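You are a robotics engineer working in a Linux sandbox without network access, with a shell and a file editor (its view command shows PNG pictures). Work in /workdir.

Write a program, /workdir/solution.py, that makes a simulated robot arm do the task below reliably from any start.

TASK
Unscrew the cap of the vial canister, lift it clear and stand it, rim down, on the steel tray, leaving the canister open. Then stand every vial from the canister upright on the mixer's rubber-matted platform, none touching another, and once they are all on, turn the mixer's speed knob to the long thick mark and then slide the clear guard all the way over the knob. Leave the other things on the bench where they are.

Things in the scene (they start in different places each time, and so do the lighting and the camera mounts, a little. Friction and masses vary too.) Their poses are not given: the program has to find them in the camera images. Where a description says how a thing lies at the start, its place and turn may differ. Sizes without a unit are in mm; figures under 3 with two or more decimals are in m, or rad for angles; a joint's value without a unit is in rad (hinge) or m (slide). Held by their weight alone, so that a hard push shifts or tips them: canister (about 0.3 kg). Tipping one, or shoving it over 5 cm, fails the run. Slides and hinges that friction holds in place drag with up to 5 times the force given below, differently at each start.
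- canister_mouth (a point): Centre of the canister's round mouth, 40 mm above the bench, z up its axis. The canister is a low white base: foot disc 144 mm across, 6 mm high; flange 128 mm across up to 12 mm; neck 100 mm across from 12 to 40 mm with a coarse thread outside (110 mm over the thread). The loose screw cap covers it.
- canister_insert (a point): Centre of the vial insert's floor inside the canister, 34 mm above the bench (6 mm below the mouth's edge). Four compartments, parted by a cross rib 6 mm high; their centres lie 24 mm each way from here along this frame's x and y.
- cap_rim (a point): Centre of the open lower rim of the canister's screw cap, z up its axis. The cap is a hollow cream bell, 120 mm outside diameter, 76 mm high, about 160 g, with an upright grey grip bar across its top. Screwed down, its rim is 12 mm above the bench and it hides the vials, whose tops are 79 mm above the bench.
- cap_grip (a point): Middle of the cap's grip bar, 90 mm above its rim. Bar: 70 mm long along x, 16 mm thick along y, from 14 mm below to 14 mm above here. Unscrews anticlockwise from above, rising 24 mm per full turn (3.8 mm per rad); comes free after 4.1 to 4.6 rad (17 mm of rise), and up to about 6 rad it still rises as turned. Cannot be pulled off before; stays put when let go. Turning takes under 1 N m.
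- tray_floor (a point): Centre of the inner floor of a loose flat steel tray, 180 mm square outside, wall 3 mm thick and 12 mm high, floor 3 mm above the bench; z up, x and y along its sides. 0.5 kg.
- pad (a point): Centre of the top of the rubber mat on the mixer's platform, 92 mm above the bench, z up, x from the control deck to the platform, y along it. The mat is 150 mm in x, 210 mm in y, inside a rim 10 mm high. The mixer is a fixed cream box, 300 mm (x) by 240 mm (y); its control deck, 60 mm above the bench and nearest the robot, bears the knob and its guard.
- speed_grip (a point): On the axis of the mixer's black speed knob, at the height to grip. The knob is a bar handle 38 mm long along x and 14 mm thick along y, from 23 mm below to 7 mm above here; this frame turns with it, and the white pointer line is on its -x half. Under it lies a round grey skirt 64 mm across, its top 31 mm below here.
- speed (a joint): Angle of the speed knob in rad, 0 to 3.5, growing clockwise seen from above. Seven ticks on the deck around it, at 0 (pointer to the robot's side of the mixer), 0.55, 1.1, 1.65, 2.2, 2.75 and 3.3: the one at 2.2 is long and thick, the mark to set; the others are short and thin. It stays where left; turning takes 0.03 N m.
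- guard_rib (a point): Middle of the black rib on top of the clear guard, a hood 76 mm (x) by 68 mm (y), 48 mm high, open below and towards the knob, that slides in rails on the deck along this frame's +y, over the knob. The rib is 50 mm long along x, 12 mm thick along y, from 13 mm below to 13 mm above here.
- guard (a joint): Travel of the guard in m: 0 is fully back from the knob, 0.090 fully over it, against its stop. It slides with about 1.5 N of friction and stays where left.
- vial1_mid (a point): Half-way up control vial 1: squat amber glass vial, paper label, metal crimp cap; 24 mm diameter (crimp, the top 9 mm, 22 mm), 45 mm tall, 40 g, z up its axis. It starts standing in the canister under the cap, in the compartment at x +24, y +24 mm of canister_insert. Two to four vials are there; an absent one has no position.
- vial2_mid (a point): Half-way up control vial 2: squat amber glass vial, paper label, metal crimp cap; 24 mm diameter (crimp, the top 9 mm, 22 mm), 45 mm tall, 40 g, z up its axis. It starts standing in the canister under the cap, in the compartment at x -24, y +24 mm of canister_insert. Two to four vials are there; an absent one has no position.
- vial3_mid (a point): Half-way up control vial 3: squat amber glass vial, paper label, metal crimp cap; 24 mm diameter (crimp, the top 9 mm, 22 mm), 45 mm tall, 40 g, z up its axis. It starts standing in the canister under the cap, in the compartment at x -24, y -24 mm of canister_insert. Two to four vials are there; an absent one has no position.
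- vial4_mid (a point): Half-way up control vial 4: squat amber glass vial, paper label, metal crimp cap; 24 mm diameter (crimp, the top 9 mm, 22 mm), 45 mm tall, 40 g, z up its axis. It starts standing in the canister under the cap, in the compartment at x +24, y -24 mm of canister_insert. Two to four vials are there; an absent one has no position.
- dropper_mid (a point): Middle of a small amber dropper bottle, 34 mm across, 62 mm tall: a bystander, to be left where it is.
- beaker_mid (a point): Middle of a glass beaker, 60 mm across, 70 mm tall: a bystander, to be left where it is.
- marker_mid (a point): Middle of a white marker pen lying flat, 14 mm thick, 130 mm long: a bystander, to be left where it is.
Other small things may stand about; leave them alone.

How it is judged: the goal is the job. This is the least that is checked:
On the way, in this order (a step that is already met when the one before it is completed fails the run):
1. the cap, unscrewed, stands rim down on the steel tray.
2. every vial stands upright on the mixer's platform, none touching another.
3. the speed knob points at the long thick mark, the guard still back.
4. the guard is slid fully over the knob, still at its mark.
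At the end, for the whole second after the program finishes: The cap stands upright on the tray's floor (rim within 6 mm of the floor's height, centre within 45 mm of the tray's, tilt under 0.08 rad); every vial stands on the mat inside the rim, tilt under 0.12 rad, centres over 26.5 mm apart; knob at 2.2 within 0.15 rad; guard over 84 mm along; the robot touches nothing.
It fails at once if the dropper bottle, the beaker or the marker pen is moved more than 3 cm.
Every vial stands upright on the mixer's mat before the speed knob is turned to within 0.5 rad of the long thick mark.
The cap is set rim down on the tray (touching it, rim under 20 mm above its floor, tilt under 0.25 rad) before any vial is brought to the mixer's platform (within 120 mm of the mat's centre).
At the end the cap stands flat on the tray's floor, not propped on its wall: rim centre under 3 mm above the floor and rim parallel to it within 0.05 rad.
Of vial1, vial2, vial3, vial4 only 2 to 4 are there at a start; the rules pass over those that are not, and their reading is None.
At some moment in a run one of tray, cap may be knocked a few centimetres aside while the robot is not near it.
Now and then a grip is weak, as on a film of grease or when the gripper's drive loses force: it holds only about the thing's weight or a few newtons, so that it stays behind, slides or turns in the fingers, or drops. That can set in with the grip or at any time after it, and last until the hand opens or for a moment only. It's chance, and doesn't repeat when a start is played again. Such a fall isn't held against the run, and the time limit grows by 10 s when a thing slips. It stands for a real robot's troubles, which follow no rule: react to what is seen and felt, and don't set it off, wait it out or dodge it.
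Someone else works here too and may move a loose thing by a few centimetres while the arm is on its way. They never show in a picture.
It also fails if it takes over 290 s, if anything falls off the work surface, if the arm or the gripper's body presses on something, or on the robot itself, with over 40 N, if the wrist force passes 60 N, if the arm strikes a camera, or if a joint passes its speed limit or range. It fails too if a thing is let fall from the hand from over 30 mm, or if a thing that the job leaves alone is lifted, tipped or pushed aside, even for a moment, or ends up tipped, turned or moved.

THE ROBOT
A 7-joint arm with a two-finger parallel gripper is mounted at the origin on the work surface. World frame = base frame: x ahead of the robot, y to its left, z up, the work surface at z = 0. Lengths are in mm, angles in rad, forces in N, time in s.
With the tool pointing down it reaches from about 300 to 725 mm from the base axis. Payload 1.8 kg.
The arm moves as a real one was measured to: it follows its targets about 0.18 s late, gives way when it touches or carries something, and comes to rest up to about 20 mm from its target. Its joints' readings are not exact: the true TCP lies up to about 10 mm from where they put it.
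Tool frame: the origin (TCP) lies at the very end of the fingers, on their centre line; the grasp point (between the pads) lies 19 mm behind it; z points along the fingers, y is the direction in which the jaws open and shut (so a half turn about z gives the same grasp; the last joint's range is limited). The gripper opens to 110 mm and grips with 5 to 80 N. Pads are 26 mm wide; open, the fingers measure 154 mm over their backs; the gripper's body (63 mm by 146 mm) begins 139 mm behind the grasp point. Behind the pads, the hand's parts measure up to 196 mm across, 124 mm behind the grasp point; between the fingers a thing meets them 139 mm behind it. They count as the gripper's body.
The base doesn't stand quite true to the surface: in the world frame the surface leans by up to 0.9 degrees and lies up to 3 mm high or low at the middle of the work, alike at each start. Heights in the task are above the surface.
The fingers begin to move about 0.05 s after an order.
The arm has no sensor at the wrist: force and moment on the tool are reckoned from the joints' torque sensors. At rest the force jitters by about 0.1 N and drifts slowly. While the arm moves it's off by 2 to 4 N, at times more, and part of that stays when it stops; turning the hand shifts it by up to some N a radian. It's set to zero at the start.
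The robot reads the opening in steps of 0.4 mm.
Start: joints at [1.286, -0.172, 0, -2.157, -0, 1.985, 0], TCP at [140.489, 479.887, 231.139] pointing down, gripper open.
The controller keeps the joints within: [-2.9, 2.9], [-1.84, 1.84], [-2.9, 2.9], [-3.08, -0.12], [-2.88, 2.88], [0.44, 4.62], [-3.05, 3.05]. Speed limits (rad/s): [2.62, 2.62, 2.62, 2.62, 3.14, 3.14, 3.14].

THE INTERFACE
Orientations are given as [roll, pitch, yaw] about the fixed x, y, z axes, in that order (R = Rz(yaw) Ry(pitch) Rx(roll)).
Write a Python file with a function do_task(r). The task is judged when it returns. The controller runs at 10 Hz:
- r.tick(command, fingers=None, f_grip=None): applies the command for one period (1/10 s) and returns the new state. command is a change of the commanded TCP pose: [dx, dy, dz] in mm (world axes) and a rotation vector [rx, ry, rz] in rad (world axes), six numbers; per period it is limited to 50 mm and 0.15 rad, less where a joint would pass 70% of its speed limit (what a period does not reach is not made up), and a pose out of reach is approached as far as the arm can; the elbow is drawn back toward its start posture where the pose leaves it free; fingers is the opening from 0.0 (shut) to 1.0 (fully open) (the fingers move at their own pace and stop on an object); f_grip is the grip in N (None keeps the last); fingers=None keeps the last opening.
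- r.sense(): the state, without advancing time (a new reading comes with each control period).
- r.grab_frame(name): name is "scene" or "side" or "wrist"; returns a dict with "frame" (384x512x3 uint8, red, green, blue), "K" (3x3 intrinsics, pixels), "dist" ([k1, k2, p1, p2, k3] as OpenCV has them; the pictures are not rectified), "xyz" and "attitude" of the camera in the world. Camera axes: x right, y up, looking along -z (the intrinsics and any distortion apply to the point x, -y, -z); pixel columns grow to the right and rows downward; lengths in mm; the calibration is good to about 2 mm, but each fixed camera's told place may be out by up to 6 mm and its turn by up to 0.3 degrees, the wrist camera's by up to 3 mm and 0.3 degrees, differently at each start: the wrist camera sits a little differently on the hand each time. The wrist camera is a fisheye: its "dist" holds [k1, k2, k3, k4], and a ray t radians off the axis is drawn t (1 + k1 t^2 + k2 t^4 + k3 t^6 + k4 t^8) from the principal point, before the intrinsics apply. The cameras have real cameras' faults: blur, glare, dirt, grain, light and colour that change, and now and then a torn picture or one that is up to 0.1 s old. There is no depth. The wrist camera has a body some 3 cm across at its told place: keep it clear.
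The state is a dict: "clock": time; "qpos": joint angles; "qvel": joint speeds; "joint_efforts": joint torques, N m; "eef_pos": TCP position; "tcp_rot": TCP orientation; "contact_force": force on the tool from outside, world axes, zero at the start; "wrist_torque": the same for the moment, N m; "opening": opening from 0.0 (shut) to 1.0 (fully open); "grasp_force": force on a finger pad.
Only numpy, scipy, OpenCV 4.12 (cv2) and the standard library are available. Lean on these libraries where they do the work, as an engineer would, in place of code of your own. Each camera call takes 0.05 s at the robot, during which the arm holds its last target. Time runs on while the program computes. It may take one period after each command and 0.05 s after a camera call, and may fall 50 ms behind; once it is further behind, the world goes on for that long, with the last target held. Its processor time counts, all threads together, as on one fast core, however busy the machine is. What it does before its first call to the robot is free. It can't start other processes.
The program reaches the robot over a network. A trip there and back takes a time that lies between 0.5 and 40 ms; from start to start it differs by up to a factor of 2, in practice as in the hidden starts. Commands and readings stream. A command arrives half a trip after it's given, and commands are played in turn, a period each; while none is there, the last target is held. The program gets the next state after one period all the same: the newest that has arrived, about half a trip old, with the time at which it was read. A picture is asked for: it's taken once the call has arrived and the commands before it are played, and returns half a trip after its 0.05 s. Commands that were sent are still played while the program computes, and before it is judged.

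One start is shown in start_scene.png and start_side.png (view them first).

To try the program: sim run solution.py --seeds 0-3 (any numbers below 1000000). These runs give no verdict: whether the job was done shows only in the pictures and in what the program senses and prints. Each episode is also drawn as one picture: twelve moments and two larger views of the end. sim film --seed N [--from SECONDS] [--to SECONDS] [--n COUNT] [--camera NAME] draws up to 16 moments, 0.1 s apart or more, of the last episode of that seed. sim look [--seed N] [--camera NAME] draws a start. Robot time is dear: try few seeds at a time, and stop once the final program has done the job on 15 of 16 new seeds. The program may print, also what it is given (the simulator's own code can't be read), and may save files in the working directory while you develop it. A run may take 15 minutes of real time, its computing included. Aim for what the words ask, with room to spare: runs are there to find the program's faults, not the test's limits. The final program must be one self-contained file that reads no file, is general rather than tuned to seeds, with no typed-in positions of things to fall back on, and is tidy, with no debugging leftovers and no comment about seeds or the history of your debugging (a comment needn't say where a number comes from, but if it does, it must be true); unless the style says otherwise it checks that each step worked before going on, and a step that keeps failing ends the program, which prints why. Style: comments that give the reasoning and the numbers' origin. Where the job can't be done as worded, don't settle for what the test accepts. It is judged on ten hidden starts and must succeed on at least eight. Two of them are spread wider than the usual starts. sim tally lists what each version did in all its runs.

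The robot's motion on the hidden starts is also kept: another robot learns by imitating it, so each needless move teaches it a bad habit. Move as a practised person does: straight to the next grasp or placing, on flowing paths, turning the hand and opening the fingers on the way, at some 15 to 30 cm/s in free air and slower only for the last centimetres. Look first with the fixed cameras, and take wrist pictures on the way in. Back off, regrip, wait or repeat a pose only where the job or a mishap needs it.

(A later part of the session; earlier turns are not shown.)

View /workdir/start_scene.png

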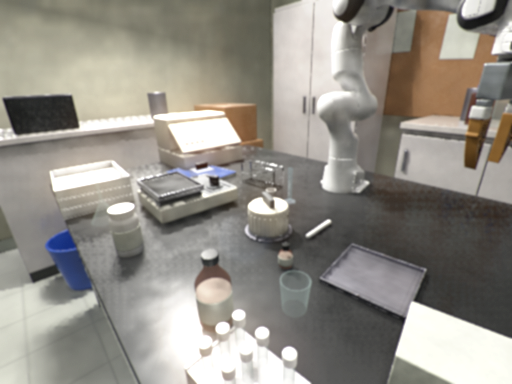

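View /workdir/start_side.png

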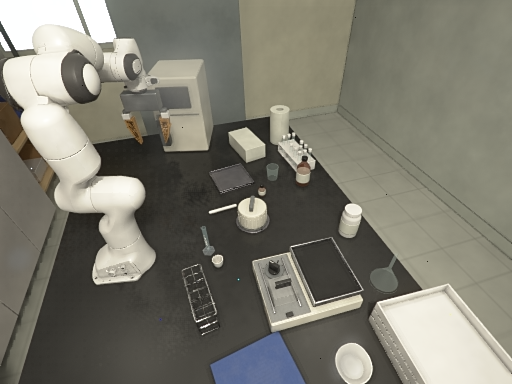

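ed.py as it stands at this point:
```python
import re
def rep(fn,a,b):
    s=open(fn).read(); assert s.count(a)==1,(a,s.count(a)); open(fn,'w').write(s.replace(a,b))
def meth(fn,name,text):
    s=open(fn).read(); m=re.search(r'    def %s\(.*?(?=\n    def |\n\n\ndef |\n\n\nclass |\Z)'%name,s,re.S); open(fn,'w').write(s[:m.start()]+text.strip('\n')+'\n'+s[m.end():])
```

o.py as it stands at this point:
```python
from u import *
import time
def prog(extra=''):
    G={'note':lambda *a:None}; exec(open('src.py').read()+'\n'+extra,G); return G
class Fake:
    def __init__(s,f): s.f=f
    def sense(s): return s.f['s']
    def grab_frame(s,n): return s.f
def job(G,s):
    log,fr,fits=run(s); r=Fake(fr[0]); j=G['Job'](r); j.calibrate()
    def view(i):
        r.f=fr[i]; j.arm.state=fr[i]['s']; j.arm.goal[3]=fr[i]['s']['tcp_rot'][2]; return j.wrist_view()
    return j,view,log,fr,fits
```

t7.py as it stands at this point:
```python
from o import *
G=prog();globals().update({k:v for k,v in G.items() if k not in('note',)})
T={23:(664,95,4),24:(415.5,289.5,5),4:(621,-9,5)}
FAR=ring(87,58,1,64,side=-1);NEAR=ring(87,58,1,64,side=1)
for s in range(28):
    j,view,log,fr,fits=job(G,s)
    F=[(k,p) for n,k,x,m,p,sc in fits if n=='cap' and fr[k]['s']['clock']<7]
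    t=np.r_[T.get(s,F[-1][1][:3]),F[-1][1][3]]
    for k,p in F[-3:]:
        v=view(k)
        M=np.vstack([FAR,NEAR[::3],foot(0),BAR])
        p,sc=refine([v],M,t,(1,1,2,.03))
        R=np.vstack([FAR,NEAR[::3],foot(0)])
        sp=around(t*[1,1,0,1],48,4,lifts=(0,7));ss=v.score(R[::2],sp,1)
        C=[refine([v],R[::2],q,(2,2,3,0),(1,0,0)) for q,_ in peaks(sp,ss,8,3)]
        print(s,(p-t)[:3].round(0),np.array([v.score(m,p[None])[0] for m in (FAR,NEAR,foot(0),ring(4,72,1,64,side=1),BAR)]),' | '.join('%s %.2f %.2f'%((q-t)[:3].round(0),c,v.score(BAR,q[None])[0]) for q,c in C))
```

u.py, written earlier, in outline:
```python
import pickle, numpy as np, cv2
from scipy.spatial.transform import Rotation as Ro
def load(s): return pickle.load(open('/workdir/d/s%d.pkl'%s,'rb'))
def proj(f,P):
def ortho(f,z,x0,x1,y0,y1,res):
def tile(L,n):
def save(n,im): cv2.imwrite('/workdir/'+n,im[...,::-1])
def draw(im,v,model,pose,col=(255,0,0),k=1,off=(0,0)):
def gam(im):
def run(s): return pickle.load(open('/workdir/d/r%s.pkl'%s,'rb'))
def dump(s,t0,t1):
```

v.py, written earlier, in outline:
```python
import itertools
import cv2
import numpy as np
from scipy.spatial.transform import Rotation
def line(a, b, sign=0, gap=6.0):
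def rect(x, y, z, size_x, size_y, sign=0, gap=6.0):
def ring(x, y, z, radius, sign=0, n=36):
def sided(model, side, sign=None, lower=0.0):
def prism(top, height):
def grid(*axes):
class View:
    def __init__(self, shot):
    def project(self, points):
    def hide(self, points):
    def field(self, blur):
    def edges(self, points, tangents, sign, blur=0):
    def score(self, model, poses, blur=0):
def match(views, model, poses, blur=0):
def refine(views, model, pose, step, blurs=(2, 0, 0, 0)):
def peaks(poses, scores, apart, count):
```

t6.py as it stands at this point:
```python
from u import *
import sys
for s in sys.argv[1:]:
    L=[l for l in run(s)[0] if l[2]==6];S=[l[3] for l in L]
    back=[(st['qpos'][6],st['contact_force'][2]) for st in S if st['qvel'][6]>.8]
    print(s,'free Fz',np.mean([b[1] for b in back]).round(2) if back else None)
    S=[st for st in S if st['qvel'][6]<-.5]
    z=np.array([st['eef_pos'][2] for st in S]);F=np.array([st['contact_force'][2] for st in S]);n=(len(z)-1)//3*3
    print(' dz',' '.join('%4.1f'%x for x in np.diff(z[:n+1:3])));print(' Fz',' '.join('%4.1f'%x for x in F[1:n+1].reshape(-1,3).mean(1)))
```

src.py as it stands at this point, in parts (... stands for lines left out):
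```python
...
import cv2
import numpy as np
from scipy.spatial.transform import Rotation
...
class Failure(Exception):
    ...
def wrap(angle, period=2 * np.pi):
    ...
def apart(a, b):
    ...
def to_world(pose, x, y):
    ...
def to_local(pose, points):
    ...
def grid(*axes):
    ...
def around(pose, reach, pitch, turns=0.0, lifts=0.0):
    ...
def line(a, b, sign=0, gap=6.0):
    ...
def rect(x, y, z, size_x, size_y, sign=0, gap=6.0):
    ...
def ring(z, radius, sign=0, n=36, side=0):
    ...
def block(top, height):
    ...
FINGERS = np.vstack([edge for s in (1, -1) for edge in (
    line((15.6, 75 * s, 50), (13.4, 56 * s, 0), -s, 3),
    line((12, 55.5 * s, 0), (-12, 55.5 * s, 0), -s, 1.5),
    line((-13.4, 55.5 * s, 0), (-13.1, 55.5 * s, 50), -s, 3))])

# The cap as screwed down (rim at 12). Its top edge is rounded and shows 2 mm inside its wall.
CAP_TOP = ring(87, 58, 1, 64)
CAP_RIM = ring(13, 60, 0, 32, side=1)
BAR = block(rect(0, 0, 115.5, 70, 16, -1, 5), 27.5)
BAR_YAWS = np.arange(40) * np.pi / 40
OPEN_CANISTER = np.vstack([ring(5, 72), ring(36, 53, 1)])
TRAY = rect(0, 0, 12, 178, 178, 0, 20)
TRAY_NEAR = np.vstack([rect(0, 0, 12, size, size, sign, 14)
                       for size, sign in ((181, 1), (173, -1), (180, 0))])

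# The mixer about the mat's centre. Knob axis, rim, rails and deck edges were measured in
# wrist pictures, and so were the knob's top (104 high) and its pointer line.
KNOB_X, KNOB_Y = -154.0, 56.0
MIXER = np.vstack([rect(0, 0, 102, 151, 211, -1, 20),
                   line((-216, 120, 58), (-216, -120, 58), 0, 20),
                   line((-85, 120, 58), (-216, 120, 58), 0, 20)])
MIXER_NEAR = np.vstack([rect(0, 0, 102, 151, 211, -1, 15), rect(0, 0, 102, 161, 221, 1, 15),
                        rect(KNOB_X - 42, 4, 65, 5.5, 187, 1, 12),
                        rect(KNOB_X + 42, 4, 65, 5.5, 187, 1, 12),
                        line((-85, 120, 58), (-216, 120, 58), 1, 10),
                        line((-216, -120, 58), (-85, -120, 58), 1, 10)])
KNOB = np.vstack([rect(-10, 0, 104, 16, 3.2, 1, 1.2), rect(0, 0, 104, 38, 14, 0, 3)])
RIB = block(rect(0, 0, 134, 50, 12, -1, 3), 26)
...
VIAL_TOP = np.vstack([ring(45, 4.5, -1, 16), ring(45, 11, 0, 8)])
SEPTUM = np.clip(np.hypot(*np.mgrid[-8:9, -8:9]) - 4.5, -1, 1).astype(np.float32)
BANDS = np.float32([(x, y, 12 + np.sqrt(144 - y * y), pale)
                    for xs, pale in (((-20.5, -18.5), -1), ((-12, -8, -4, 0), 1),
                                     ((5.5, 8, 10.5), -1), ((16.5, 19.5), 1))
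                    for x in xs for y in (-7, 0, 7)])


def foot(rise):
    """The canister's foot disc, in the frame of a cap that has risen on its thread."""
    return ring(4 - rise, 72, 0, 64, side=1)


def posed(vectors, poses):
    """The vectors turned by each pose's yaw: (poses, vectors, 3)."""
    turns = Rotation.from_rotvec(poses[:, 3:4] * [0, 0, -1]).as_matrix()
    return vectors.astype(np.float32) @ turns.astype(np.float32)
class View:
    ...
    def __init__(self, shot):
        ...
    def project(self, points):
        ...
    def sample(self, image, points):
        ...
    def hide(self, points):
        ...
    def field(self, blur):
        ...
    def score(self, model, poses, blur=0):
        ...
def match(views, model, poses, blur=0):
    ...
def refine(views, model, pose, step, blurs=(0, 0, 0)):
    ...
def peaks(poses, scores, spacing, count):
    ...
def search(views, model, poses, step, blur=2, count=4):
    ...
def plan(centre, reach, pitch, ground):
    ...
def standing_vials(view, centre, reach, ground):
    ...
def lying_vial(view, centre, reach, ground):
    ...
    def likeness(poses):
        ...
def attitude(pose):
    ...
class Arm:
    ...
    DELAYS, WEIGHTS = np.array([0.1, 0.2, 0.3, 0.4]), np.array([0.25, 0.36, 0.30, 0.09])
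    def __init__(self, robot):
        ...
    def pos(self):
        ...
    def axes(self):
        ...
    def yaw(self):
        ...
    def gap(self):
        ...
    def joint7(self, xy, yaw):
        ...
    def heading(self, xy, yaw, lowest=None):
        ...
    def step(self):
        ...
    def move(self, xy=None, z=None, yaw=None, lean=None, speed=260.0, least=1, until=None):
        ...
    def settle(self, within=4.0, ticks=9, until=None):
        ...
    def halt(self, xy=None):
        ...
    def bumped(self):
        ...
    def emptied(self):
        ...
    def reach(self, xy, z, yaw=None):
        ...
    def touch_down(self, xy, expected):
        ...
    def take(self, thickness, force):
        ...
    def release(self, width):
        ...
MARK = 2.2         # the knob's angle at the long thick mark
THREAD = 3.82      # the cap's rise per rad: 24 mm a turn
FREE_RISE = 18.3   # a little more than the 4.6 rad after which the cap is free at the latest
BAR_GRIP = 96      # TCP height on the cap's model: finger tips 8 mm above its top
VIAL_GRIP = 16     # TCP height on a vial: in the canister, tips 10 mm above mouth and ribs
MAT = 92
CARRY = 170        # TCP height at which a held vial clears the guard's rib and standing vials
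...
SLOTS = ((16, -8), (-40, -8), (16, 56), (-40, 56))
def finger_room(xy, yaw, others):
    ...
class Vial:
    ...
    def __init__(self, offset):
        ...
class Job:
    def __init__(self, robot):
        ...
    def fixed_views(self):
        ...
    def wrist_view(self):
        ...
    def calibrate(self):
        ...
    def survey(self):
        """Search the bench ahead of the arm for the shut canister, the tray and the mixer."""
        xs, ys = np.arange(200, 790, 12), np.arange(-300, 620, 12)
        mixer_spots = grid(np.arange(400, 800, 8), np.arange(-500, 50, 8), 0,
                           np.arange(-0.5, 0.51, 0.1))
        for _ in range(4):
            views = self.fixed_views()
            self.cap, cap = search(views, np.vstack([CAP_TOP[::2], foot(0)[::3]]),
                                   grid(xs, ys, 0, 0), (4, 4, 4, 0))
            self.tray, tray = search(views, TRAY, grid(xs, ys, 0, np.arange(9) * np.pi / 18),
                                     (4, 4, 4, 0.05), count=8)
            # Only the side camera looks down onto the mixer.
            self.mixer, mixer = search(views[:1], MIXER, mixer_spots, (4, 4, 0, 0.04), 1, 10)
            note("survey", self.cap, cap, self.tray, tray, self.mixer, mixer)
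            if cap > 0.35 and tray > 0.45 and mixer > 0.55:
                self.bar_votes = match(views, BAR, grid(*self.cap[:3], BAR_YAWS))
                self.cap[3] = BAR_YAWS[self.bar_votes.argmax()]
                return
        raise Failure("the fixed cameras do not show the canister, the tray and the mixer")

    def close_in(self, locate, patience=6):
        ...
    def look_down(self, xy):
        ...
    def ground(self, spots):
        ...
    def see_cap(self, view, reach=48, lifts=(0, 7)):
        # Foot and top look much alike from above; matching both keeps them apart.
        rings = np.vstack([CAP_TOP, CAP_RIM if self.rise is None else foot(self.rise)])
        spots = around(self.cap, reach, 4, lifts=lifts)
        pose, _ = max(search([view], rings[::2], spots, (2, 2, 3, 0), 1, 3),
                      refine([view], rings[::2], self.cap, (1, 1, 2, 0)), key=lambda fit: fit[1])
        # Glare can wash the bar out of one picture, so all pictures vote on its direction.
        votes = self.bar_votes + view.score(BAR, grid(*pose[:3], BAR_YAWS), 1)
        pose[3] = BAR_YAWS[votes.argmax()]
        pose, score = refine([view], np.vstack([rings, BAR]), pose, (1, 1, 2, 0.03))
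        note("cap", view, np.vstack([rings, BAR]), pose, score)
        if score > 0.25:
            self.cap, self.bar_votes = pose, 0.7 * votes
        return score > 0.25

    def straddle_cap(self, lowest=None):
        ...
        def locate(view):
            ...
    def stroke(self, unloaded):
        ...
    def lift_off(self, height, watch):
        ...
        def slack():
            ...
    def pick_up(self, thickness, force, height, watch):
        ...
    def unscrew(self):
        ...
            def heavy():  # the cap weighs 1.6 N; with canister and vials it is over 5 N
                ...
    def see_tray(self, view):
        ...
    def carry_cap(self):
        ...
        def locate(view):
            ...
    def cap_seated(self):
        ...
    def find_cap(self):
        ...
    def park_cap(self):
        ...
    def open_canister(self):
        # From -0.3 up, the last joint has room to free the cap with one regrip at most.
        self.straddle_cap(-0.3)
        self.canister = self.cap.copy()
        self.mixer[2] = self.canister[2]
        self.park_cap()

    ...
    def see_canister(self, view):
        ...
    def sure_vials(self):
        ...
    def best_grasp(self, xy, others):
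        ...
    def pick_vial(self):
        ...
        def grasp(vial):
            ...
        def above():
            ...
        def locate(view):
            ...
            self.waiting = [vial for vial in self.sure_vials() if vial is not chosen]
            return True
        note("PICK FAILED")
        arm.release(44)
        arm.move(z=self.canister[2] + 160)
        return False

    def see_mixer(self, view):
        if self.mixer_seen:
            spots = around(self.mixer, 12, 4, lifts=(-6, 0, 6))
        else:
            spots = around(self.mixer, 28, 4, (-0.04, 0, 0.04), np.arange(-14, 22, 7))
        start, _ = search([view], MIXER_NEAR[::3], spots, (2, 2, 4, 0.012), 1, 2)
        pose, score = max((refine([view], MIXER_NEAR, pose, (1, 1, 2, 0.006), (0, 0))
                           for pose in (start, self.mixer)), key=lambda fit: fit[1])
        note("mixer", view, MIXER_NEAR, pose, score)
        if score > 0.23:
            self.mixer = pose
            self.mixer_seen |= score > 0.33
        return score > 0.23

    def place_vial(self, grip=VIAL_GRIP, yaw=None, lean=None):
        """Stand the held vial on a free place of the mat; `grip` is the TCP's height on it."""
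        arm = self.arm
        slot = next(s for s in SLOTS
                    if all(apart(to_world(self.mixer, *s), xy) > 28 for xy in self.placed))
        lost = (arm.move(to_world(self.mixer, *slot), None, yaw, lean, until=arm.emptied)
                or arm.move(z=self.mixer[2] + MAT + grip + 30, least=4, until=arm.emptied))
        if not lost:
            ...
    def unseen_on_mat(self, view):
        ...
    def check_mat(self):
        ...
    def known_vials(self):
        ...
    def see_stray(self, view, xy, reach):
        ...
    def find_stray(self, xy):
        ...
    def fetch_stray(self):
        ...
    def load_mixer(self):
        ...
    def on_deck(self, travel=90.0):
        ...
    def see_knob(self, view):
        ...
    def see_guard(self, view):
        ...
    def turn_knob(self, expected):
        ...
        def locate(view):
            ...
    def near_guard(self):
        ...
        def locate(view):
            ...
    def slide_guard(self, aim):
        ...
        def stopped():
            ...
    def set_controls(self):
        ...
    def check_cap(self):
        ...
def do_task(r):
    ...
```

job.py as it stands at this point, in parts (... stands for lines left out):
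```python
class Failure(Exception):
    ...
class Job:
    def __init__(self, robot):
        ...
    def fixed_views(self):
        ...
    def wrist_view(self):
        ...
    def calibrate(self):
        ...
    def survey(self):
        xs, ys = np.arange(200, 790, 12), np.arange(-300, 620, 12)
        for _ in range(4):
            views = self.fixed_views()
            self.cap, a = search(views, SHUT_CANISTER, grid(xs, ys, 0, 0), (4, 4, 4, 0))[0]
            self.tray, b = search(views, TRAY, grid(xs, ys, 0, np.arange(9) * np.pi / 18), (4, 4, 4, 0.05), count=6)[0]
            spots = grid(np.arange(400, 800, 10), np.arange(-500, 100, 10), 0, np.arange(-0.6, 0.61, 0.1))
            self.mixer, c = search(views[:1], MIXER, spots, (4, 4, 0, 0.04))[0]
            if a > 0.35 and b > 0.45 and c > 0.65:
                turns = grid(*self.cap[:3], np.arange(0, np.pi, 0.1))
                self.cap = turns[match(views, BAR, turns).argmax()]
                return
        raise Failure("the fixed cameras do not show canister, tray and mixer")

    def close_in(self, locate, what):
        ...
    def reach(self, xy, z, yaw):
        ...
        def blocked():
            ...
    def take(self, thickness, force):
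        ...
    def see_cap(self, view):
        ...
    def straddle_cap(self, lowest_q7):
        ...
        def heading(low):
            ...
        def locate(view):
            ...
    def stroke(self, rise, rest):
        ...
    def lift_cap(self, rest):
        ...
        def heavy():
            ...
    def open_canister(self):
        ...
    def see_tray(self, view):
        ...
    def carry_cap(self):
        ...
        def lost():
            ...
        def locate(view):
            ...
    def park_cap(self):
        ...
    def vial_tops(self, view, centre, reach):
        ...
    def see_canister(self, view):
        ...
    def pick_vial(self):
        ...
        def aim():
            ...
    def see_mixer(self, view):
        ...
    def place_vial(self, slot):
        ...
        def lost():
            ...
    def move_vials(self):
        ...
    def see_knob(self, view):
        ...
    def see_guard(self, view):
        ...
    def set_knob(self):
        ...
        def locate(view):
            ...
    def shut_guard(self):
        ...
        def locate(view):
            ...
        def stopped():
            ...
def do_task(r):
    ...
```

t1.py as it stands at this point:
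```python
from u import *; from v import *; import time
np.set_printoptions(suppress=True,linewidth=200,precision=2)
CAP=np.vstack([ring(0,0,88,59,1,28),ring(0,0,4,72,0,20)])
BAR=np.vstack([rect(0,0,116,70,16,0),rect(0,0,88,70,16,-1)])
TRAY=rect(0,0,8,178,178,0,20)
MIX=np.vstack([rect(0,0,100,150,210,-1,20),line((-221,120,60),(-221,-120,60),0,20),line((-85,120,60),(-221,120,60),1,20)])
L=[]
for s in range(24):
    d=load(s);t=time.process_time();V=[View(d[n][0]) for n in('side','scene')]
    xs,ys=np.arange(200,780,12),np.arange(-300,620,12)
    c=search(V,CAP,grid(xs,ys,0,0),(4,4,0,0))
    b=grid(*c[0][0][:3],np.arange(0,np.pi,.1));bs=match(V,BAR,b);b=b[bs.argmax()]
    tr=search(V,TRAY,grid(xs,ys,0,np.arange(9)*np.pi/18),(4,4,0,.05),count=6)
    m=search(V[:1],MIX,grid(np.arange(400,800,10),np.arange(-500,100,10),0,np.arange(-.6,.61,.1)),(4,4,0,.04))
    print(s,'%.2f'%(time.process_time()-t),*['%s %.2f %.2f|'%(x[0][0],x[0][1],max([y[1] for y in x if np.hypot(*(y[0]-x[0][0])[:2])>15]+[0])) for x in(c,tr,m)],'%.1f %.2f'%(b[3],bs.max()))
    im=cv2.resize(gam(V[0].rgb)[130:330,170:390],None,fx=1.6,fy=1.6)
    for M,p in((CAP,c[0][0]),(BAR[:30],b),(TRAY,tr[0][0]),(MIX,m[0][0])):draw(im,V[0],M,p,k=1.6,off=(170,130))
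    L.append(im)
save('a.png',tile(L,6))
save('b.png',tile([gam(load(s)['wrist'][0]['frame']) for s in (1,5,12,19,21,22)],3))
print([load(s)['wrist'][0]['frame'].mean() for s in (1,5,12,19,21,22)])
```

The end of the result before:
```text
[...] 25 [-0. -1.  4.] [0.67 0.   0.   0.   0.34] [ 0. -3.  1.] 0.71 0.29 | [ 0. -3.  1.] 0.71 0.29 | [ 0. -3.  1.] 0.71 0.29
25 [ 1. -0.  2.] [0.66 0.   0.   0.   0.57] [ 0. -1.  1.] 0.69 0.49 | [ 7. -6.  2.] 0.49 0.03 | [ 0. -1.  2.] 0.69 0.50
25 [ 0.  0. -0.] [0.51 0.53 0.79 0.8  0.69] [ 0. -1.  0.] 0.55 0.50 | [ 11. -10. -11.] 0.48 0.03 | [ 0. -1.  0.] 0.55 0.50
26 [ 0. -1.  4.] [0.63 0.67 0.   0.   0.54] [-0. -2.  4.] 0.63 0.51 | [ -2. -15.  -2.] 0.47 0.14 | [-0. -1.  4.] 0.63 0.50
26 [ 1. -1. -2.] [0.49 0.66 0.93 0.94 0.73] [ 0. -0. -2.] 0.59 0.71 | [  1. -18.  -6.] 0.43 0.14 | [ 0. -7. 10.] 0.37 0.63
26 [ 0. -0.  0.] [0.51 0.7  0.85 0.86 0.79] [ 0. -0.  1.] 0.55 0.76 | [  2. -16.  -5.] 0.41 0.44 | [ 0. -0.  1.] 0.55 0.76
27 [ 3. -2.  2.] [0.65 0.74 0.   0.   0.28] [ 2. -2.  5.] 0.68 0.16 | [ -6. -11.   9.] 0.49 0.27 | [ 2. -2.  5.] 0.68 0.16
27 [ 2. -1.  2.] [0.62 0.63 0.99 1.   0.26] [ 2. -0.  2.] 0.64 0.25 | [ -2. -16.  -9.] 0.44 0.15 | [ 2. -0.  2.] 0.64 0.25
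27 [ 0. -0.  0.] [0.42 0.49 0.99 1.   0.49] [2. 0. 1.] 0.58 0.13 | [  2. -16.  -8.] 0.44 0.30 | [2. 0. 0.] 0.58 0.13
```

```bash
cd /workdir; python - <<'E'
from ed import *
f='src.py'
rep(f,'''def foot(rise):
    """The canister's foot disc, in the frame of a cap that has risen on its thread."""
    return ring(4 - rise, 72, 0, 64, side=1)
''','''def foot(cap, rise, eye):
    """What an eye above sees of the canister's foot past the cap, in the frame of the cap,
    which has risen on its thread."""
    edge = ring(4 - rise, 72, 0, 64)
    eye = np.r_[to_local(cap, eye), eye[2] - cap[2]]
    at_top = eye + (edge[:, :3] - eye) * (eye[2] - 87) / (eye[2] - 4 + rise)
    return edge[np.hypot(at_top[:, 0], at_top[:, 1]) > 59]
''')
rep(f,"np.vstack([CAP_TOP[::2], foot(0)[::3]]),\n                                   grid","SHUT_CANISTER, grid")
rep(f,"OPEN_CANISTER = ","SHUT_CANISTER = np.vstack([CAP_TOP[::2], ring(4, 72, 0, 22, side=1)])\nOPEN_CANISTER = ")
rep(f,"        rings = np.vstack([CAP_TOP, CAP_RIM if self.rise is None else foot(self.rise)])","        base = CAP_RIM if self.rise is None else foot(self.cap, self.rise, view.xyz)\n        rings = np.vstack([CAP_TOP, base])")
E
cat > t7.py <<'E'
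from o import *
G=prog()
for s in range(28):
    j,view,log,fr,fits=job(G,s)
    F=[(k,p) for n,k,x,m,p,sc in fits if n=='cap' and fr[k]['s']['clock']<7]
    j.cap=F[0][1]*[1,1,0,1]+[-10,8,0,0];o=''
    for k,p in F:
        G['note']=lambda n,v,m,p,sc: globals().update(o=o+' %s %.2f %.2f|'%(p[:3].round(0),p[3],sc))
        j.see_cap(view(k))
    print(s,o)
E
python t7.py
```

```text
0  [536. 195.   7.] 0.25 0.59| [536. 196.   8.] 0.26 0.62| [536. 197.   7.] 0.27 0.63| [536. 197.   6.] 0.27 0.64|
1  [373. 367.   7.] -0.02 0.69| [374. 368.   7.] -0.02 0.67| [374. 368.   6.] -0.01 0.61|
2  [488.  77.   6.] 0.54 0.54| [490.  79.   5.] 0.54 0.58| [490.  79.   4.] 0.56 0.58|
3  [461. 446.   4.] 0.82 0.66| [461. 447.   4.] 0.82 0.61| [459. 448.   4.] 0.82 0.58| [459. 448.   4.] 0.82 0.60| [459. 448.   4.] 0.81 0.59|
4  [627.  -9.   8.] 0.39 0.47| [627.  -7.   6.] 0.49 0.58| [627.  -7.   6.] 0.51 0.52| [627.  -6.   5.] 0.51 0.54| [627.  -6.   6.] 0.49 0.56|
5  [465. 299.  10.] 1.90 0.82| [466. 300.   8.] 1.92 0.64| [466. 301.   5.] 1.92 0.64| [465. 301.   4.] 1.92 0.63|
6  [611. 179.  10.] 2.43 0.59| [611. 180.   9.] 2.46 0.56| [611. 180.   6.] 2.46 0.57|
7  [556. 285.   4.] 1.32 0.53| [556. 285.   3.] 1.26 0.52| [555. 286.   2.] 1.25 0.57|
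8  [537. 210.  10.] 1.95 0.54| [538. 211.   9.] 1.98 0.58| [538. 212.   6.] 1.96 0.64| [537. 212.   5.] 1.97 0.60|
9  [429. 249.   6.] 1.16 0.57| [429. 250.   5.] 1.19 0.52| [429. 251.   3.] 1.18 0.52| [429. 251.   4.] 1.16 0.52|
10  [637.   9.   8.] 0.69 0.53| [638.  10.   8.] 0.69 0.56| [638.  11.   6.] 0.68 0.56|
11  [470. 122.   6.] 0.59 0.58| [471. 122.   8.] 0.62 0.61| [472. 123.   6.] 0.59 0.65| [472. 124.   5.] 0.59 0.65|
12  [395. 424.   5.] 1.35 0.53| [395. 425.   5.] 1.41 0.59| [394. 426.   4.] 1.49 0.56|
13  [351. 316.   7.] 1.70 0.61| [351. 317.   2.] 1.70 0.59| [351. 318.   2.] 1.69 0.55|
14  [498. 252.   8.] 1.71 0.54| [499. 253.   7.] 1.65 0.48| [499. 254.   6.] 1.64 0.50| [497. 254.   6.] 1.74 0.53|
15  [508. 156.   5.] 0.01 0.64| [509. 157.   5.] 0.01 0.56| [509. 159.   6.] 0.04 0.60| [509. 159.   5.] 0.05 0.60|
16  [373. 374.  10.] 2.12 0.67| [374. 375.   7.] 2.15 0.63| [374. 376.   5.] 2.14 0.61|
17  [624.  16.   9.] 1.83 0.69| [624.  16.  11.] 1.84 0.66| [624.  17.   8.] 1.84 0.63|
18  [526. 365.   4.] 0.58 0.63| [525. 367.   3.] 0.56 0.57| [524. 367.   1.] 0.54 0.56|
19  [486. 449.   5.] 0.09 0.58| [485. 452.   7.] 0.19 0.57| [485. 452.   5.] 0.19 0.61|
20  [362. 306.   4.] -0.05 0.47| [363. 308.   6.] 3.02 0.55| [363. 308.   7.] 3.03 0.69|
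21  [635.  46.   8.] 0.27 0.44| [635.  48.   6.] 0.33 0.55| [635.  49.   6.] 0.33 0.58|
22  [527. 308.   5.] 0.81 0.64| [527. 308.   5.] 0.79 0.63| [525. 310.   4.] 0.79 0.57|
23  [662.  92.  11.] 0.15 0.38| [665.  94.   9.] 0.18 0.47| [665.  94.   9.] 0.43 0.43| [665.  94.   8.] 0.48 0.41| [664.  94.   8.] 0.45 0.40|
24  [414. 288.   9.] 0.32 0.56| [416. 288.  10.] 0.33 0.56| [416. 289.   9.] 0.31 0.54| [416. 289.   8.] 0.30 0.53| [416. 289.   6.] 0.30 0.54| [415. 290.   5.] 0.31 0.56| [416. 290.   6.] 0.28 0.56|
25  [520. 158.  10.] 2.59 0.56| [521. 159.  10.] 2.58 0.66| [520. 160.   8.] 2.58 0.65|
26  [564. 142.   6.] 1.70 0.62| [565. 143.   7.] 1.69 0.62| [566. 144.   2.] 1.68 0.66| [565. 144.   3.] 1.69 0.66|
27  [526. 327.   8.] 1.83 0.55| [526. 328.   6.] 1.74 0.54| [525. 329.   6.] 1.75 0.51|
```

```bash
cd /workdir; python - <<'E'
from u import *
for s in range(11,28):
    log,fr,fits=run(s)
    print(s,[ (*p[:3].round(0).astype(int).tolist(),round(sc,2)) for n,k,x,m,p,sc in fits if n=='mixer'][:9])
from v import View
L=[]
for s in (27,12):
  log,fr,fits=run(s)
  for n,k,x,m,p,sc in [f for f in fits if f[0]=='mixer'][:4]:
    im=gam(fr[k]['frame']);v=View(fr[k]);v.xyz=x;draw(im,v,m,p);L.append(im)
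save('a.png',tile(L,4))
E
```

View /workdir/a.png

```text
11 [(606, -312, 10, 0.35), (606, -314, 10, 0.38), (606, -312, 12, 0.42), (605, -314, 12, 0.45), (605, -315, 10, 0.47), (605, -316, 11, 0.4), (605, -317, 11, 0.4), (606, -316, 11, 0.38), (607, -316, 9, 0.31)]
12 [(630, -273, 7, 0.26), (631, -272, 12, 0.33), (629, -270, 12, 0.36), (630, -271, 13, 0.41), (629, -272, 10, 0.47), (620, -274, 10, 0.37), (629, -273, 10, 0.44), (629, -272, 11, 0.4), (631, -275, 10, 0.33)]
13 [(634, -288, 8, 0.36), (634, -290, 10, 0.41), (634, -291, 12, 0.43), (632, -294, 9, 0.42), (632, -292, 10, 0.42), (632, -291, 10, 0.42), (634, -292, 8, 0.31), (634, -292, 8, 0.31), (635, -292, 8, 0.28)]
14 []
15 [(630, -314, 10, 0.34), (631, -316, 10, 0.41), (630, -316, 8, 0.49), (630, -317, 10, 0.46), (630, -318, 11, 0.47), (632, -321, 8, 0.3), (632, -321, 8, 0.3), (633, -322, 8, 0.28), (633, -322, 8, 0.28)]
16 [(634, -277, 10, 0.28), (634, -279, 11, 0.32), (634, -276, 12, 0.33), (633, -278, 13, 0.41), (632, -278, 11, 0.37), (632, -282, 9, 0.4), (633, -280, 10, 0.37), (636, -282, 9, 0.31), (636, -282, 9, 0.31)]
17 [(650, -273, 10, 0.34), (650, -275, 11, 0.34), (650, -275, 10, 0.44), (649, -278, 11, 0.45), (650, -277, 11, 0.42), (652, -278, 9, 0.31), (652, -279, 9, 0.27), (651, -277, 11, 0.34)]
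18 [(643, -292, 11, 0.36), (643, -294, 10, 0.39), (642, -294, 8, 0.44), (642, -296, 10, 0.41), (642, -296, 10, 0.42), (644, -297, 8, 0.31), (644, -297, 8, 0.31), (646, -298, 6, 0.29), (646, -298, 6, 0.29)]
19 [(600, -254, 10, 0.38), (601, -256, 10, 0.38), (600, -257, 9, 0.46), (600, -259, 10, 0.45), (600, -260, 11, 0.46), (602, -258, 9, 0.32), (602, -258, 9, 0.32), (604, -260, 7, 0.3), (604, -260, 7, 0.3)]
20 []
21 [(640, -281, 2, 0.22), (635, -287, 13, 0.38), (634, -286, 12, 0.38), (634, -289, 14, 0.42), (634, -289, 14, 0.44), (634, -288, 14, 0.41), (635, -288, 12, 0.3), (635, -288, 12, 0.3), (636, -289, 11, 0.27)]
22 [(616, -300, 12, 0.39), (615, -302, 11, 0.49), (614, -299, 14, 0.3), (614, -301, 13, 0.32), (615, -304, 12, 0.47), (614, -306, 12, 0.47), (614, -304, 11, 0.4), (616, -305, 10, 0.34), (616, -305, 10, 0.34)]
23 []
24 []
25 [(635, -280, 11, 0.35), (634, -281, 10, 0.44), (634, -278, 11, 0.26), (633, -280, 12, 0.34), (634, -283, 12, 0.44), (634, -283, 11, 0.44), (634, -282, 11, 0.42), (634, -285, 9, 0.33), (634, -286, 8, 0.29)]
26 [(613, -308, 10, 0.32), (612, -310, 10, 0.36), (612, -307, 12, 0.4), (612, -310, 11, 0.45), (612, -310, 9, 0.48), (612, -312, 10, 0.47), (612, -313, 9, 0.48), (612, -312, 9, 0.43), (615, -312, 8, 0.3)]
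27 [(615, -240, -8, 0.26), (618, -235, -26, 0.27), (618, -264, -14, 0.16), (616, -235, -19, 0.26), (603, -262, -24, 0.33), (609, -263, -19, 0.25), (613, -264, -17, 0.22), (613, -264, -17, 0.22), (613, -262, -15, 0.22)]
```

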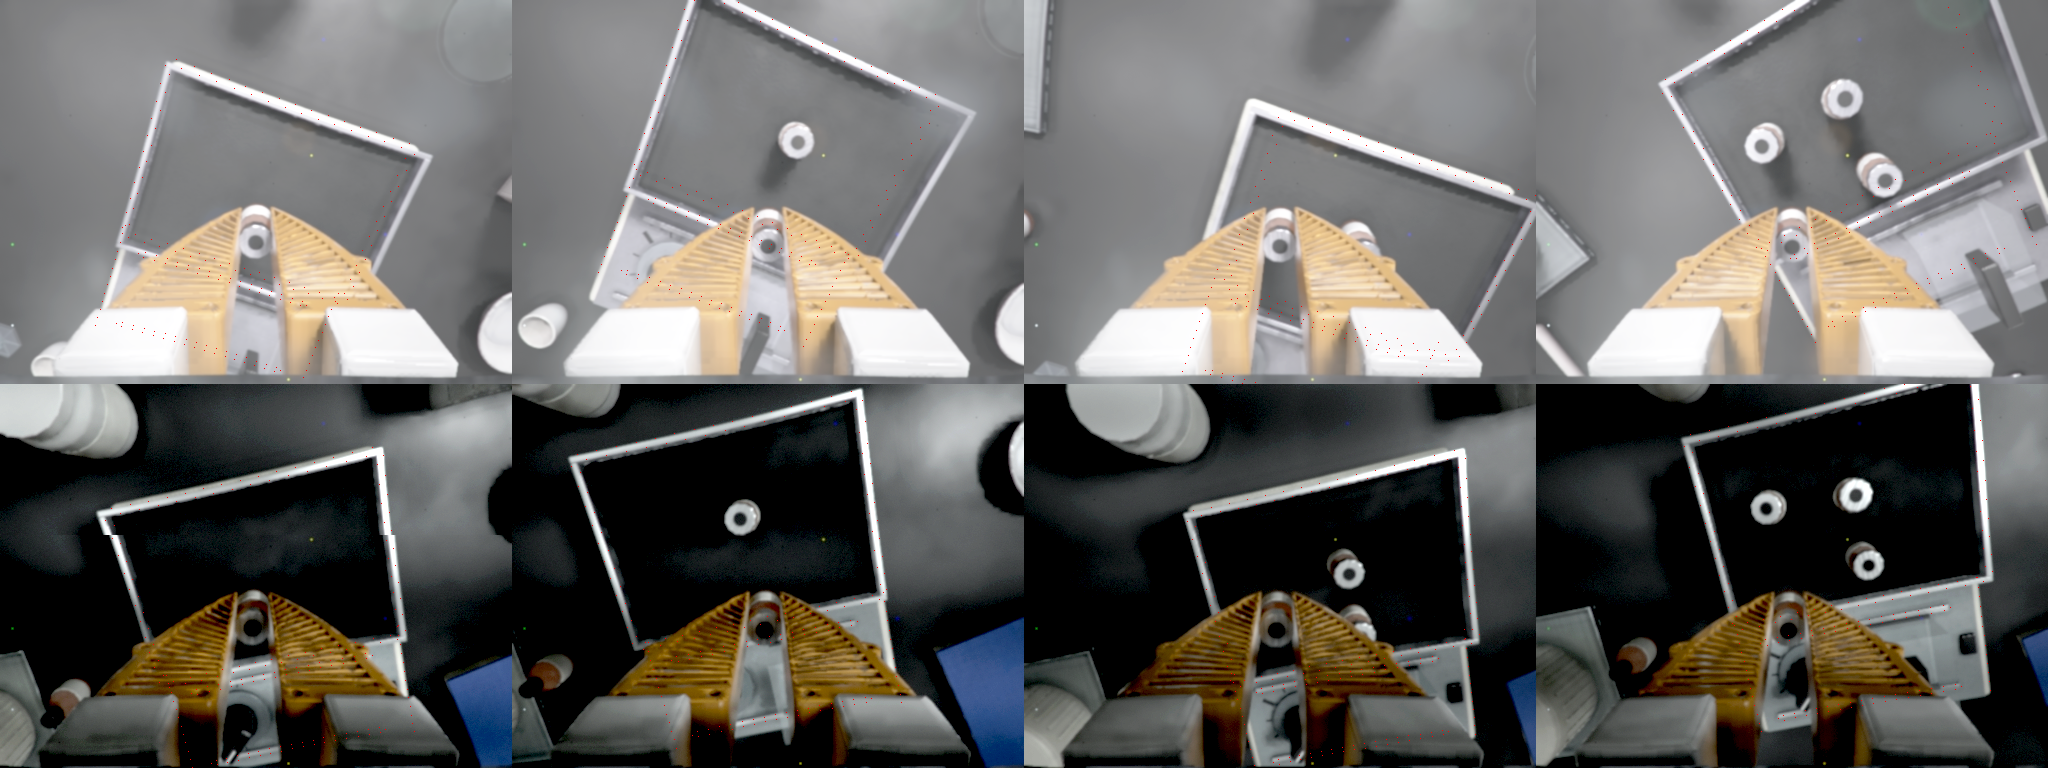

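```bash
cd /workdir; python - <<'E'
from ed import *
f='src.py'
meth(f,'see_mixer','''
    def see_mixer(self, view):
        if self.mixer_seen:
            spots = around(self.mixer, 12, 3, lifts=(-4, 0, 4))
        else:
            level = np.r_[self.mixer[:2], self.canister[2], self.mixer[3]]
            spots = around(level, 27, 3, (-0.03, 0, 0.03), (-8, -2, 4, 10))
        start, _ = search([view], MIXER_NEAR[::3], spots, (1.5, 1.5, 3, 0.012), 1.5,
                          2 if self.mixer_seen else 5)
        pose, score = max((refine([view], MIXER_NEAR, pose, (1, 1, 2, 0.006), (0, 0))
                           for pose in (start, self.mixer)), key=lambda fit: fit[1])
        note("mixer", view, MIXER_NEAR, pose, score)
        # Two sides of the rim fit at any height; the bench's lean and the arm's error allow 16 mm.
        if score > 0.23 and abs(pose[2] - self.canister[2]) < 16:
            self.mixer = pose
            self.mixer_seen |= score > 0.33
''')
rep(f,"""        # From -0.3 up, the last joint has room to free the cap with one regrip at most.
        self.straddle_cap(-0.3)""","""        # From -0.45 up, the last joint has room to free the cap with one regrip at most.
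        self.straddle_cap(-0.45)""")
E
cat > t8.py <<'E'
from o import *
G=prog()
for s in range(0,28):
    j,view,log,fr,fits=job(G,s)
    F=[(k,p) for n,k,x,m,p,sc in fits if n=='mixer']
    if not F: continue
    G['note']=lambda *a:None
    fx=iter([f for f in fr if f['name']!='wrist']); j.fixed_views=lambda:[G['View'](next(fx)) for _ in range(2)]
    j.survey(); j.canister=np.r_[0,0,[p for n,k,x,m,p,sc in fits if n=='cap'][2][2],0];j.mixer[2]=j.canister[2];o=str(j.mixer)
    for k,p in F[:5]:
        G['note']=lambda n,v,m,p,sc: globals().update(o=o+' %s %.2f %.2f'%(p[:3].round(0),p[3],sc))
        v=view(k);t=time.process_time();j.see_mixer(v);o+=' %dms|'%((time.process_time()-t)*1e3)
    print(s,o)
E
python t8.py
```

```bash
cd /workdir; python t6.py 11 12 17 25 26 27; python -c "
from u import *
dump(17,4,9.3)"
```

```text
0 [ 606.5  -295.5     7.25    0.03] [ 613. -306.   11.] 0.00 0.25 124ms| [ 613. -308.   12.] 0.00 0.35 84ms| [ 612. -306.   12.] -0.00 0.32 39ms| [ 613. -308.   12.] -0.00 0.40 37ms| [ 612. -309.    9.] -0.00 0.41 37ms|
1 [ 592.   -262.      3.5     0.06] [ 598. -270.   15.] 0.03 0.37 88ms| [ 598. -272.   14.] 0.03 0.36 36ms| [ 597. -270.   15.] 0.03 0.28 38ms| [ 597. -271.   12.] 0.04 0.40 33ms| [ 597. -273.   14.] 0.04 0.46 33ms|
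2 [ 646.   -248.      2.      0.07] [ 647. -264.   12.] 0.04 0.25 87ms| [ 643. -267.   12.] 0.04 0.37 78ms| [ 643. -264.   13.] 0.04 0.24 33ms| [ 642. -266.   12.] 0.05 0.32 33ms| [ 642. -268.    8.] 0.04 0.46 32ms|
10 [ 599.5  -240.5     7.75   -0.06] [ 605. -262.    8.] -0.08 0.34 93ms|
11 [ 605.   -297.5     5.25    0.  ] [ 606. -312.   10.] -0.03 0.35 102ms| [ 607. -314.   10.] -0.03 0.38 50ms| [ 606. -312.   12.] -0.03 0.42 37ms| [ 605. -314.   12.] -0.03 0.45 45ms| [ 605. -315.   10.] -0.03 0.47 40ms|
12 [ 621.5  -254.      4.12   -0.11] [ 630. -273.    7.] -0.12 0.26 135ms| [ 631. -272.   12.] -0.13 0.33 129ms| [ 630. -270.   12.] -0.14 0.36 50ms| [ 630. -271.   14.] -0.14 0.41 54ms| [ 629. -272.   10.] -0.14 0.47 58ms|
13 [ 627.   -275.      0.     -0.14] [ 634. -288.    9.] -0.16 0.37 130ms| [ 634. -290.   10.] -0.16 0.42 49ms| [ 634. -291.   12.] -0.17 0.45 46ms| [ 632. -294.    9.] -0.17 0.43 52ms| [ 632. -292.   10.] -0.16 0.43 50ms|
15 [ 624.   -302.5     5.5    -0.03] [ 630. -314.   10.] -0.06 0.35 115ms| [ 631. -315.   10.] -0.05 0.42 44ms| [ 630. -315.    8.] -0.05 0.51 40ms| [ 630. -317.   10.] -0.05 0.48 48ms| [ 630. -318.   11.] -0.05 0.49 40ms|
16 [ 632.   -268.     11.25   -0.1 ] [ 634. -277.   10.] -0.13 0.29 84ms| [ 634. -279.   11.] -0.13 0.33 73ms| [ 633. -277.   11.] -0.13 0.34 79ms| [ 633. -278.   13.] -0.13 0.42 30ms| [ 632. -279.   10.] -0.13 0.38 50ms|
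17 [ 644.   -261.      1.75    0.08] [ 650. -273.   10.] 0.05 0.34 83ms| [ 650. -275.   11.] 0.05 0.34 30ms| [ 650. -275.   10.] 0.04 0.43 27ms| [ 649. -278.   12.] 0.04 0.45 33ms| [ 650. -278.   12.] 0.05 0.42 36ms|
18 [ 639.   -274.     -0.75   -0.05] [ 643. -292.   11.] -0.07 0.37 89ms| [ 643. -294.   10.] -0.07 0.40 31ms| [ 642. -294.    8.] -0.06 0.45 33ms| [ 642. -296.   10.] -0.06 0.42 35ms| [ 642. -296.    9.] -0.06 0.43 25ms|
19 [ 599.5  -242.      0.25    0.08] [ 600. -255.   10.] 0.05 0.39 113ms| [ 601. -257.   10.] 0.05 0.39 42ms| [ 600. -257.    8.] 0.06 0.47 40ms| [ 600. -259.   11.] 0.05 0.46 45ms| [ 600. -260.   11.] 0.05 0.47 39ms|
21 [ 625.5  -275.5     4.5    -0.02] [ 639. -285.   15.] -0.04 0.22 143ms| [ 635. -286.   13.] -0.04 0.38 144ms| [ 634. -287.   12.] -0.05 0.39 39ms| [ 634. -289.   14.] -0.05 0.43 54ms| [ 634. -289.   14.] -0.05 0.45 41ms|
22 [ 609.5  -287.5     1.25    0.14] [ 616. -300.   13.] 0.12 0.40 104ms| [ 616. -302.   11.] 0.12 0.50 47ms| [ 615. -299.   14.] 0.12 0.31 54ms| [ 614. -301.   14.] 0.13 0.32 50ms| [ 615. -305.   13.] 0.11 0.48 54ms|
25 [ 631.5  -263.      7.38   -0.15] [ 634. -280.   10.] -0.17 0.35 95ms| [ 634. -281.    9.] -0.17 0.44 28ms| [ 634. -278.   11.] -0.17 0.26 32ms| [ 633. -280.   12.] -0.17 0.34 35ms| [ 634. -283.   12.] -0.18 0.44 31ms|
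26 [ 609.   -296.     -0.25    0.09] [ 613. -307.   10.] 0.05 0.32 131ms| [ 613. -310.    9.] 0.05 0.36 123ms| [ 612. -307.   11.] 0.05 0.40 53ms| [ 612. -310.   11.] 0.06 0.45 46ms| [ 611. -310.   10.] 0.05 0.48 47ms|
27 [ 603.   -235.5     4.12    0.14] [ 613. -245.   11.] 0.12 0.28 140ms| [ 613. -246.   10.] 0.12 0.39 116ms| [ 615. -240.   17.] 0.12 0.24 49ms| [ 611. -246.   12.] 0.12 0.37 53ms| [ 611. -248.    9.] 0.13 0.47 53ms|
```

```text
11 free Fz 0.41
 dz  1.7  1.1  0.3  1.1  1.3  1.5  1.3  1.1  1.0  0.9  1.5  1.1  0.9  0.7  3.8  1.5  1.1
 Fz -2.3 -0.9  0.4 -0.1  0.7  0.1 -0.1 -0.1  0.3 -0.0 -0.9  0.2 -0.7 -0.5 -0.8 -1.3 -0.9
12 free Fz -0.02
 dz  0.9  0.9  1.3  1.6  1.6  1.5  1.4  1.3  1.3  1.6  1.4  1.0  1.1  4.0  1.4
 Fz -1.9 -1.5 -0.4  0.4 -0.8 -0.4 -1.0 -0.4 -1.0 -1.0 -1.5 -0.9 -0.5 -0.6 -1.9
17 free Fz 0.8
 dz  1.4  0.6  0.0  0.0 -0.0 -0.1 -0.0 -0.0  0.0  0.0  1.5  1.8  1.1  0.8  1.0  0.9  0.9  1.3  0.1  1.2  1.5  1.0  1.1  0.8  0.2  0.4  0.1  0.9  1.5  1.7
 Fz -0.9 -1.5 -2.1 -1.3 -0.7 -0.7 -1.4 -1.4 -2.3 -1.6 -0.8 -0.7 -0.7 -0.1  0.4  0.3 -0.5 -0.0  0.4  0.3 -0.0  1.1  0.3 -0.9 -1.6 -3.0 -2.8  1.5 -0.0  0.1
25 free Fz 1.05
 dz  0.9  1.1  0.8  0.4  0.1  0.2  0.7  1.1  1.2  3.4  1.4  1.4  1.3  1.4  2.0  2.0  1.8
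 Fz -0.5 -0.4  0.3 -0.1 -0.1  0.8  0.2  0.1  1.0  0.7 -0.1  0.7  1.5  1.2  0.3 -0.5  0.1
26 free Fz -0.9
 dz  1.3  1.1  1.0  0.8  0.4  0.3  0.7  0.9  0.6  0.5  0.7  2.8  1.7  1.8  1.2  1.8  1.5  1.7
 Fz -2.4 -2.2 -1.1 -0.8 -0.5 -0.7 -1.7 -1.8 -1.0 -1.1 -1.3 -0.5 -2.4 -1.9 -1.8 -1.5 -1.7 -1.8
27 free Fz -0.22
 dz  1.4  1.0  1.2  0.7  0.9  1.3  1.2  1.3  1.0  1.0  1.4  1.1  5.0  1.5  1.7  0.6
 Fz -2.0 -1.8 -0.9 -0.2  0.3 -0.5 -0.8  0.6 -0.6 -0.7 -1.3 -0.3 -0.9 -1.3 -1.5 -1.1
4.10 [621.4  15.  141.7] [-0.01 -0.01 -1.34] F [ 1.8 -1.9 -0.2] Mz 0.36 gap 56.1/56 gf 0.0
4.20 [621.8  15.6 139.7] [-0.01 -0.01 -1.34] F [ 1.8 -2.7  1. ] Mz 0.48 gap 56.1/56 gf 0.0
4.30 [621.6  16.8 138. ] [-0.01 -0.01 -1.33] F [ 1.8 -2.9  1.6] Mz 0.52 gap 56.1/56 gf 0.0
4.40 [620.7  18.2 135.2] [-0.01 -0.   -1.33] F [ 2.2 -2.9  2.4] Mz 0.54 gap 56.1/56 gf 0.0
4.50 [619.3  19.4 130. ] [-0.02 -0.   -1.33] F [ 0.9 -2.2  2.1] Mz 0.38 gap 56.1/56 gf 0.0
4.60 [620.2  20.1 122.4] [-0.02  0.   -1.32] F [ 1.1 -2.6  2.1] Mz 0.47 gap 56.1/56 gf 0.0
4.70 [622.4  20.4 113.4] [-0.02  0.   -1.32] F [ 0.3 -3.   0.6] Mz 0.55 gap 56.1/56 gf 0.0
4.80 [624.1  20.3 104.9] [-0.02  0.   -1.32] F [ 1.7 -2.6  0.2] Mz 0.46 gap 56.1/56 gf 0.0
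4.90 [625.2  20.4  99.1] [-0.02  0.   -1.32] F [ 1.9 -1.8  0.1] Mz 0.32 gap 56.1/56 gf 0.0
5.00 [625.9  20.6  96.8] [-0.02  0.   -1.32] F [ 0.9 -1.9  0.5] Mz 0.37 gap 54.3/0 gf 0.0
5.10 [627.   20.8  96.3] [-0.01  0.01 -1.31] F [ 0.7 -1.1  1.1] Mz 0.20 gap 23.8/0 gf 0.0
5.20 [628.1  20.9  96. ] [-0.01  0.01 -1.31] F [-0.6 -1.8  3.5] Mz 0.33 gap 15.4/0 gf 6.0
5.30 [628.5  21.1  96. ] [-0.01  0.01 -1.32] F [-0.5 -2.1  1.6] Mz 0.33 gap 15.4/0 gf 6.0
5.40 [628.9  21.4  96. ] [-0.    0.01 -1.32] F [-0.1 -2.2  2. ] Mz 0.37 gap 15.4/0 gf 6.0
5.50 [629.2  21.8  96. ] [-0.    0.01 -1.31] F [ 0.4 -2.8  0.9] Mz 0.46 gap 15.4/0 gf 6.0
5.60 [629.   22.8  96. ] [ 0.    0.01 -1.28] F [ 0.2 -3.1  1.5] Mz 0.41 gap 15.4/0 gf 6.0
5.70 [628.2  22.6  96.1] [ 0.    0.01 -1.22] F [ 1.6 -2.7  1.3] Mz 0.37 gap 15.4/0 gf 6.0
5.80 [627.6  22.2  96.6] [ 0.    0.01 -1.12] F [ 2.1 -1.6 -0.2] Mz 0.21 gap 15.4/0 gf 6.0
5.90 [626.8  22.1  97.2] [ 0.01  0.01 -1.  ] F [ 2.5 -1.9 -1.3] Mz 0.34 gap 15.4/0 gf 6.0
6.00 [626.2  21.8  97.5] [ 0.01  0.01 -0.87] F [ 3.2 -1.6 -1.1] Mz 0.41 gap 15.4/0 gf 6.0
6.10 [625.3  22.1  97.8] [ 0.01  0.01 -0.74] F [ 1.2 -0.7 -1.7] Mz 0.16 gap 15.4/0 gf 6.0
6.20 [624.4  22.5  98.2] [ 0.01  0.01 -0.61] F [ 2.2 -1.4 -1.8] Mz 0.44 gap 15.4/0 gf 6.0
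6.30 [623.4  22.7  98.2] [ 0.01  0.01 -0.47] F [ 2.3 -0.3 -1.1] Mz 0.37 gap 15.4/0 gf 6.0
6.40 [622.8  22.8  98.2] [ 0.01  0.01 -0.34] F [ 2.7 -1.6 -2.7] Mz 0.53 gap 15.4/0 gf 6.0
6.50 [622.4  22.6  98.2] [ 0.01  0.   -0.2 ] F [ 2.  -1.2 -1.8] Mz 0.43 gap 15.4/0 gf 6.0
6.60 [622.3  22.4  98.2] [ 0.01  0.   -0.07] F [ 2.2  0.2 -1.9] Mz 0.40 gap 15.4/0 gf 6.0
6.70 [622.5  22.1  98.2] [0.01 0.   0.07] F [ 1.8 -0.7 -2. ] Mz 0.36 gap 15.4/0 gf 6.0
6.80 [622.7  21.8  98.2] [0.01 0.   0.2 ] F [ 1.  -0.1 -0.8] Mz 0.17 gap 15.4/0 gf 6.0
6.90 [622.9  21.5  98.2] [ 0.   -0.    0.34] F [ 2.6  0.  -1.2] Mz 0.46 gap 15.4/0 gf 6.0
7.00 [623.   21.3  98.2] [ 0.   -0.    0.47] F [ 1.6 -0.5 -1.7] Mz 0.24 gap 15.4/0 gf 6.0
7.10 [623.   21.1  98.2] [ 0.   -0.    0.61] F [1.6 0.4 0.8] Mz 0.29 gap 15.4/0 gf 6.0
7.20 [623.   20.9  98.2] [ 0.   -0.    0.74] F [ 0.5  0.7 -1.3] Mz 0.13 gap 15.4/0 gf 6.0
7.30 [622.8  20.8  98.2] [ 0.   -0.    0.88] F [ 1.7  1.4 -0. ] Mz 0.39 gap 15.4/0 gf 6.0
7.40 [622.7  20.7  98.1] [ 0.   -0.    1.01] F [ 1.   0.2 -1.1] Mz 0.15 gap 15.4/0 gf 6.0
7.50 [622.5  20.7  98.1] [ 0.   -0.    1.15] F [ 1.2  1.3 -1. ] Mz 0.30 gap 15.4/0 gf 6.0
7.60 [622.4  20.6  98.1] [ 0.   -0.    1.28] F [ 0.9  0.3 -0.8] Mz 0.14 gap 15.4/0 gf 6.0
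7.70 [622.2  20.5  98.1] [ 0.   -0.    1.42] F [ 0.  -0.4 -1.5] Mz -0.09 gap 15.4/0 gf 6.0
7.80 [622.1  20.5  98.1] [-0.   -0.    1.55] F [-0.9  1.1 -1.8] Mz 0.16 gap 15.4/0 gf 6.0
7.90 [621.9  20.4  98.1] [-0.   -0.    1.69] F [-0.1  0.5 -0.8] Mz 0.10 gap 15.4/0 gf 6.0
8.00 [621.8  20.2  98.1] [-0.   -0.    1.82] F [-0.8 -0.2 -1.9] Mz -0.02 gap 15.4/0 gf 6.0
8.10 [621.6  20.   98.1] [-0.    0.    1.96] F [-0.5 -0.2 -1.6] Mz -0.02 gap 15.4/0 gf 6.0
8.20 [621.5  19.8  98.1] [0.   0.   2.09] F [-0.1 -0.5 -2.3] Mz -0.10 gap 15.4/0 gf 6.0
8.30 [621.3  19.7  98.1] [0.   0.   2.23] F [ 0.6 -0.6 -2.6] Mz -0.14 gap 15.4/0 gf 6.0
8.40 [621.2  19.5  98.1] [0.   0.   2.36] F [-0.2  0.3 -2. ] Mz 0.07 gap 15.4/0 gf 6.0
8.50 [621.1  19.3  98.1] [0.  0.  2.5] F [-0.8 -0.6 -1.5] Mz -0.02 gap 15.4/0 gf 6.0
8.60 [621.1  19.2  98.1] [0.   0.   2.63] F [-1.6 -0.7 -1.4] Mz 0.13 gap 15.4/0 gf 6.0
8.70 [621.1  19.2  98.1] [0.   0.   2.76] F [ 0.2 -0.7 -2. ] Mz -0.13 gap 15.4/0 gf 6.0
8.80 [621.1  19.2  98.1] [0.   0.   2.86] F [-0.2 -0.8 -1.3] Mz -0.08 gap 15.4/0 gf 6.0
8.90 [621.2  19.3  98.2] [0.   0.   2.94] F [-0.9 -1.2 -1.4] Mz -0.02 gap 15.4/0 gf 6.0
9.00 [621.2  19.4  98.2] [0.   0.   2.98] F [-0.  -1.2 -0.6] Mz -0.11 gap 17.2/100 gf 0.0
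9.10 [621.2  19.8  98.3] [0.   0.   2.99] F [ 0.3 -1.8  0.8] Mz -0.15 gap 47.7/100 gf 0.0
9.20 [621.2  20.1  98.3] [0. 0. 3.] F [-0.3 -0.6  1.2] Mz -0.00 gap 86.9/100 gf 0.0
```

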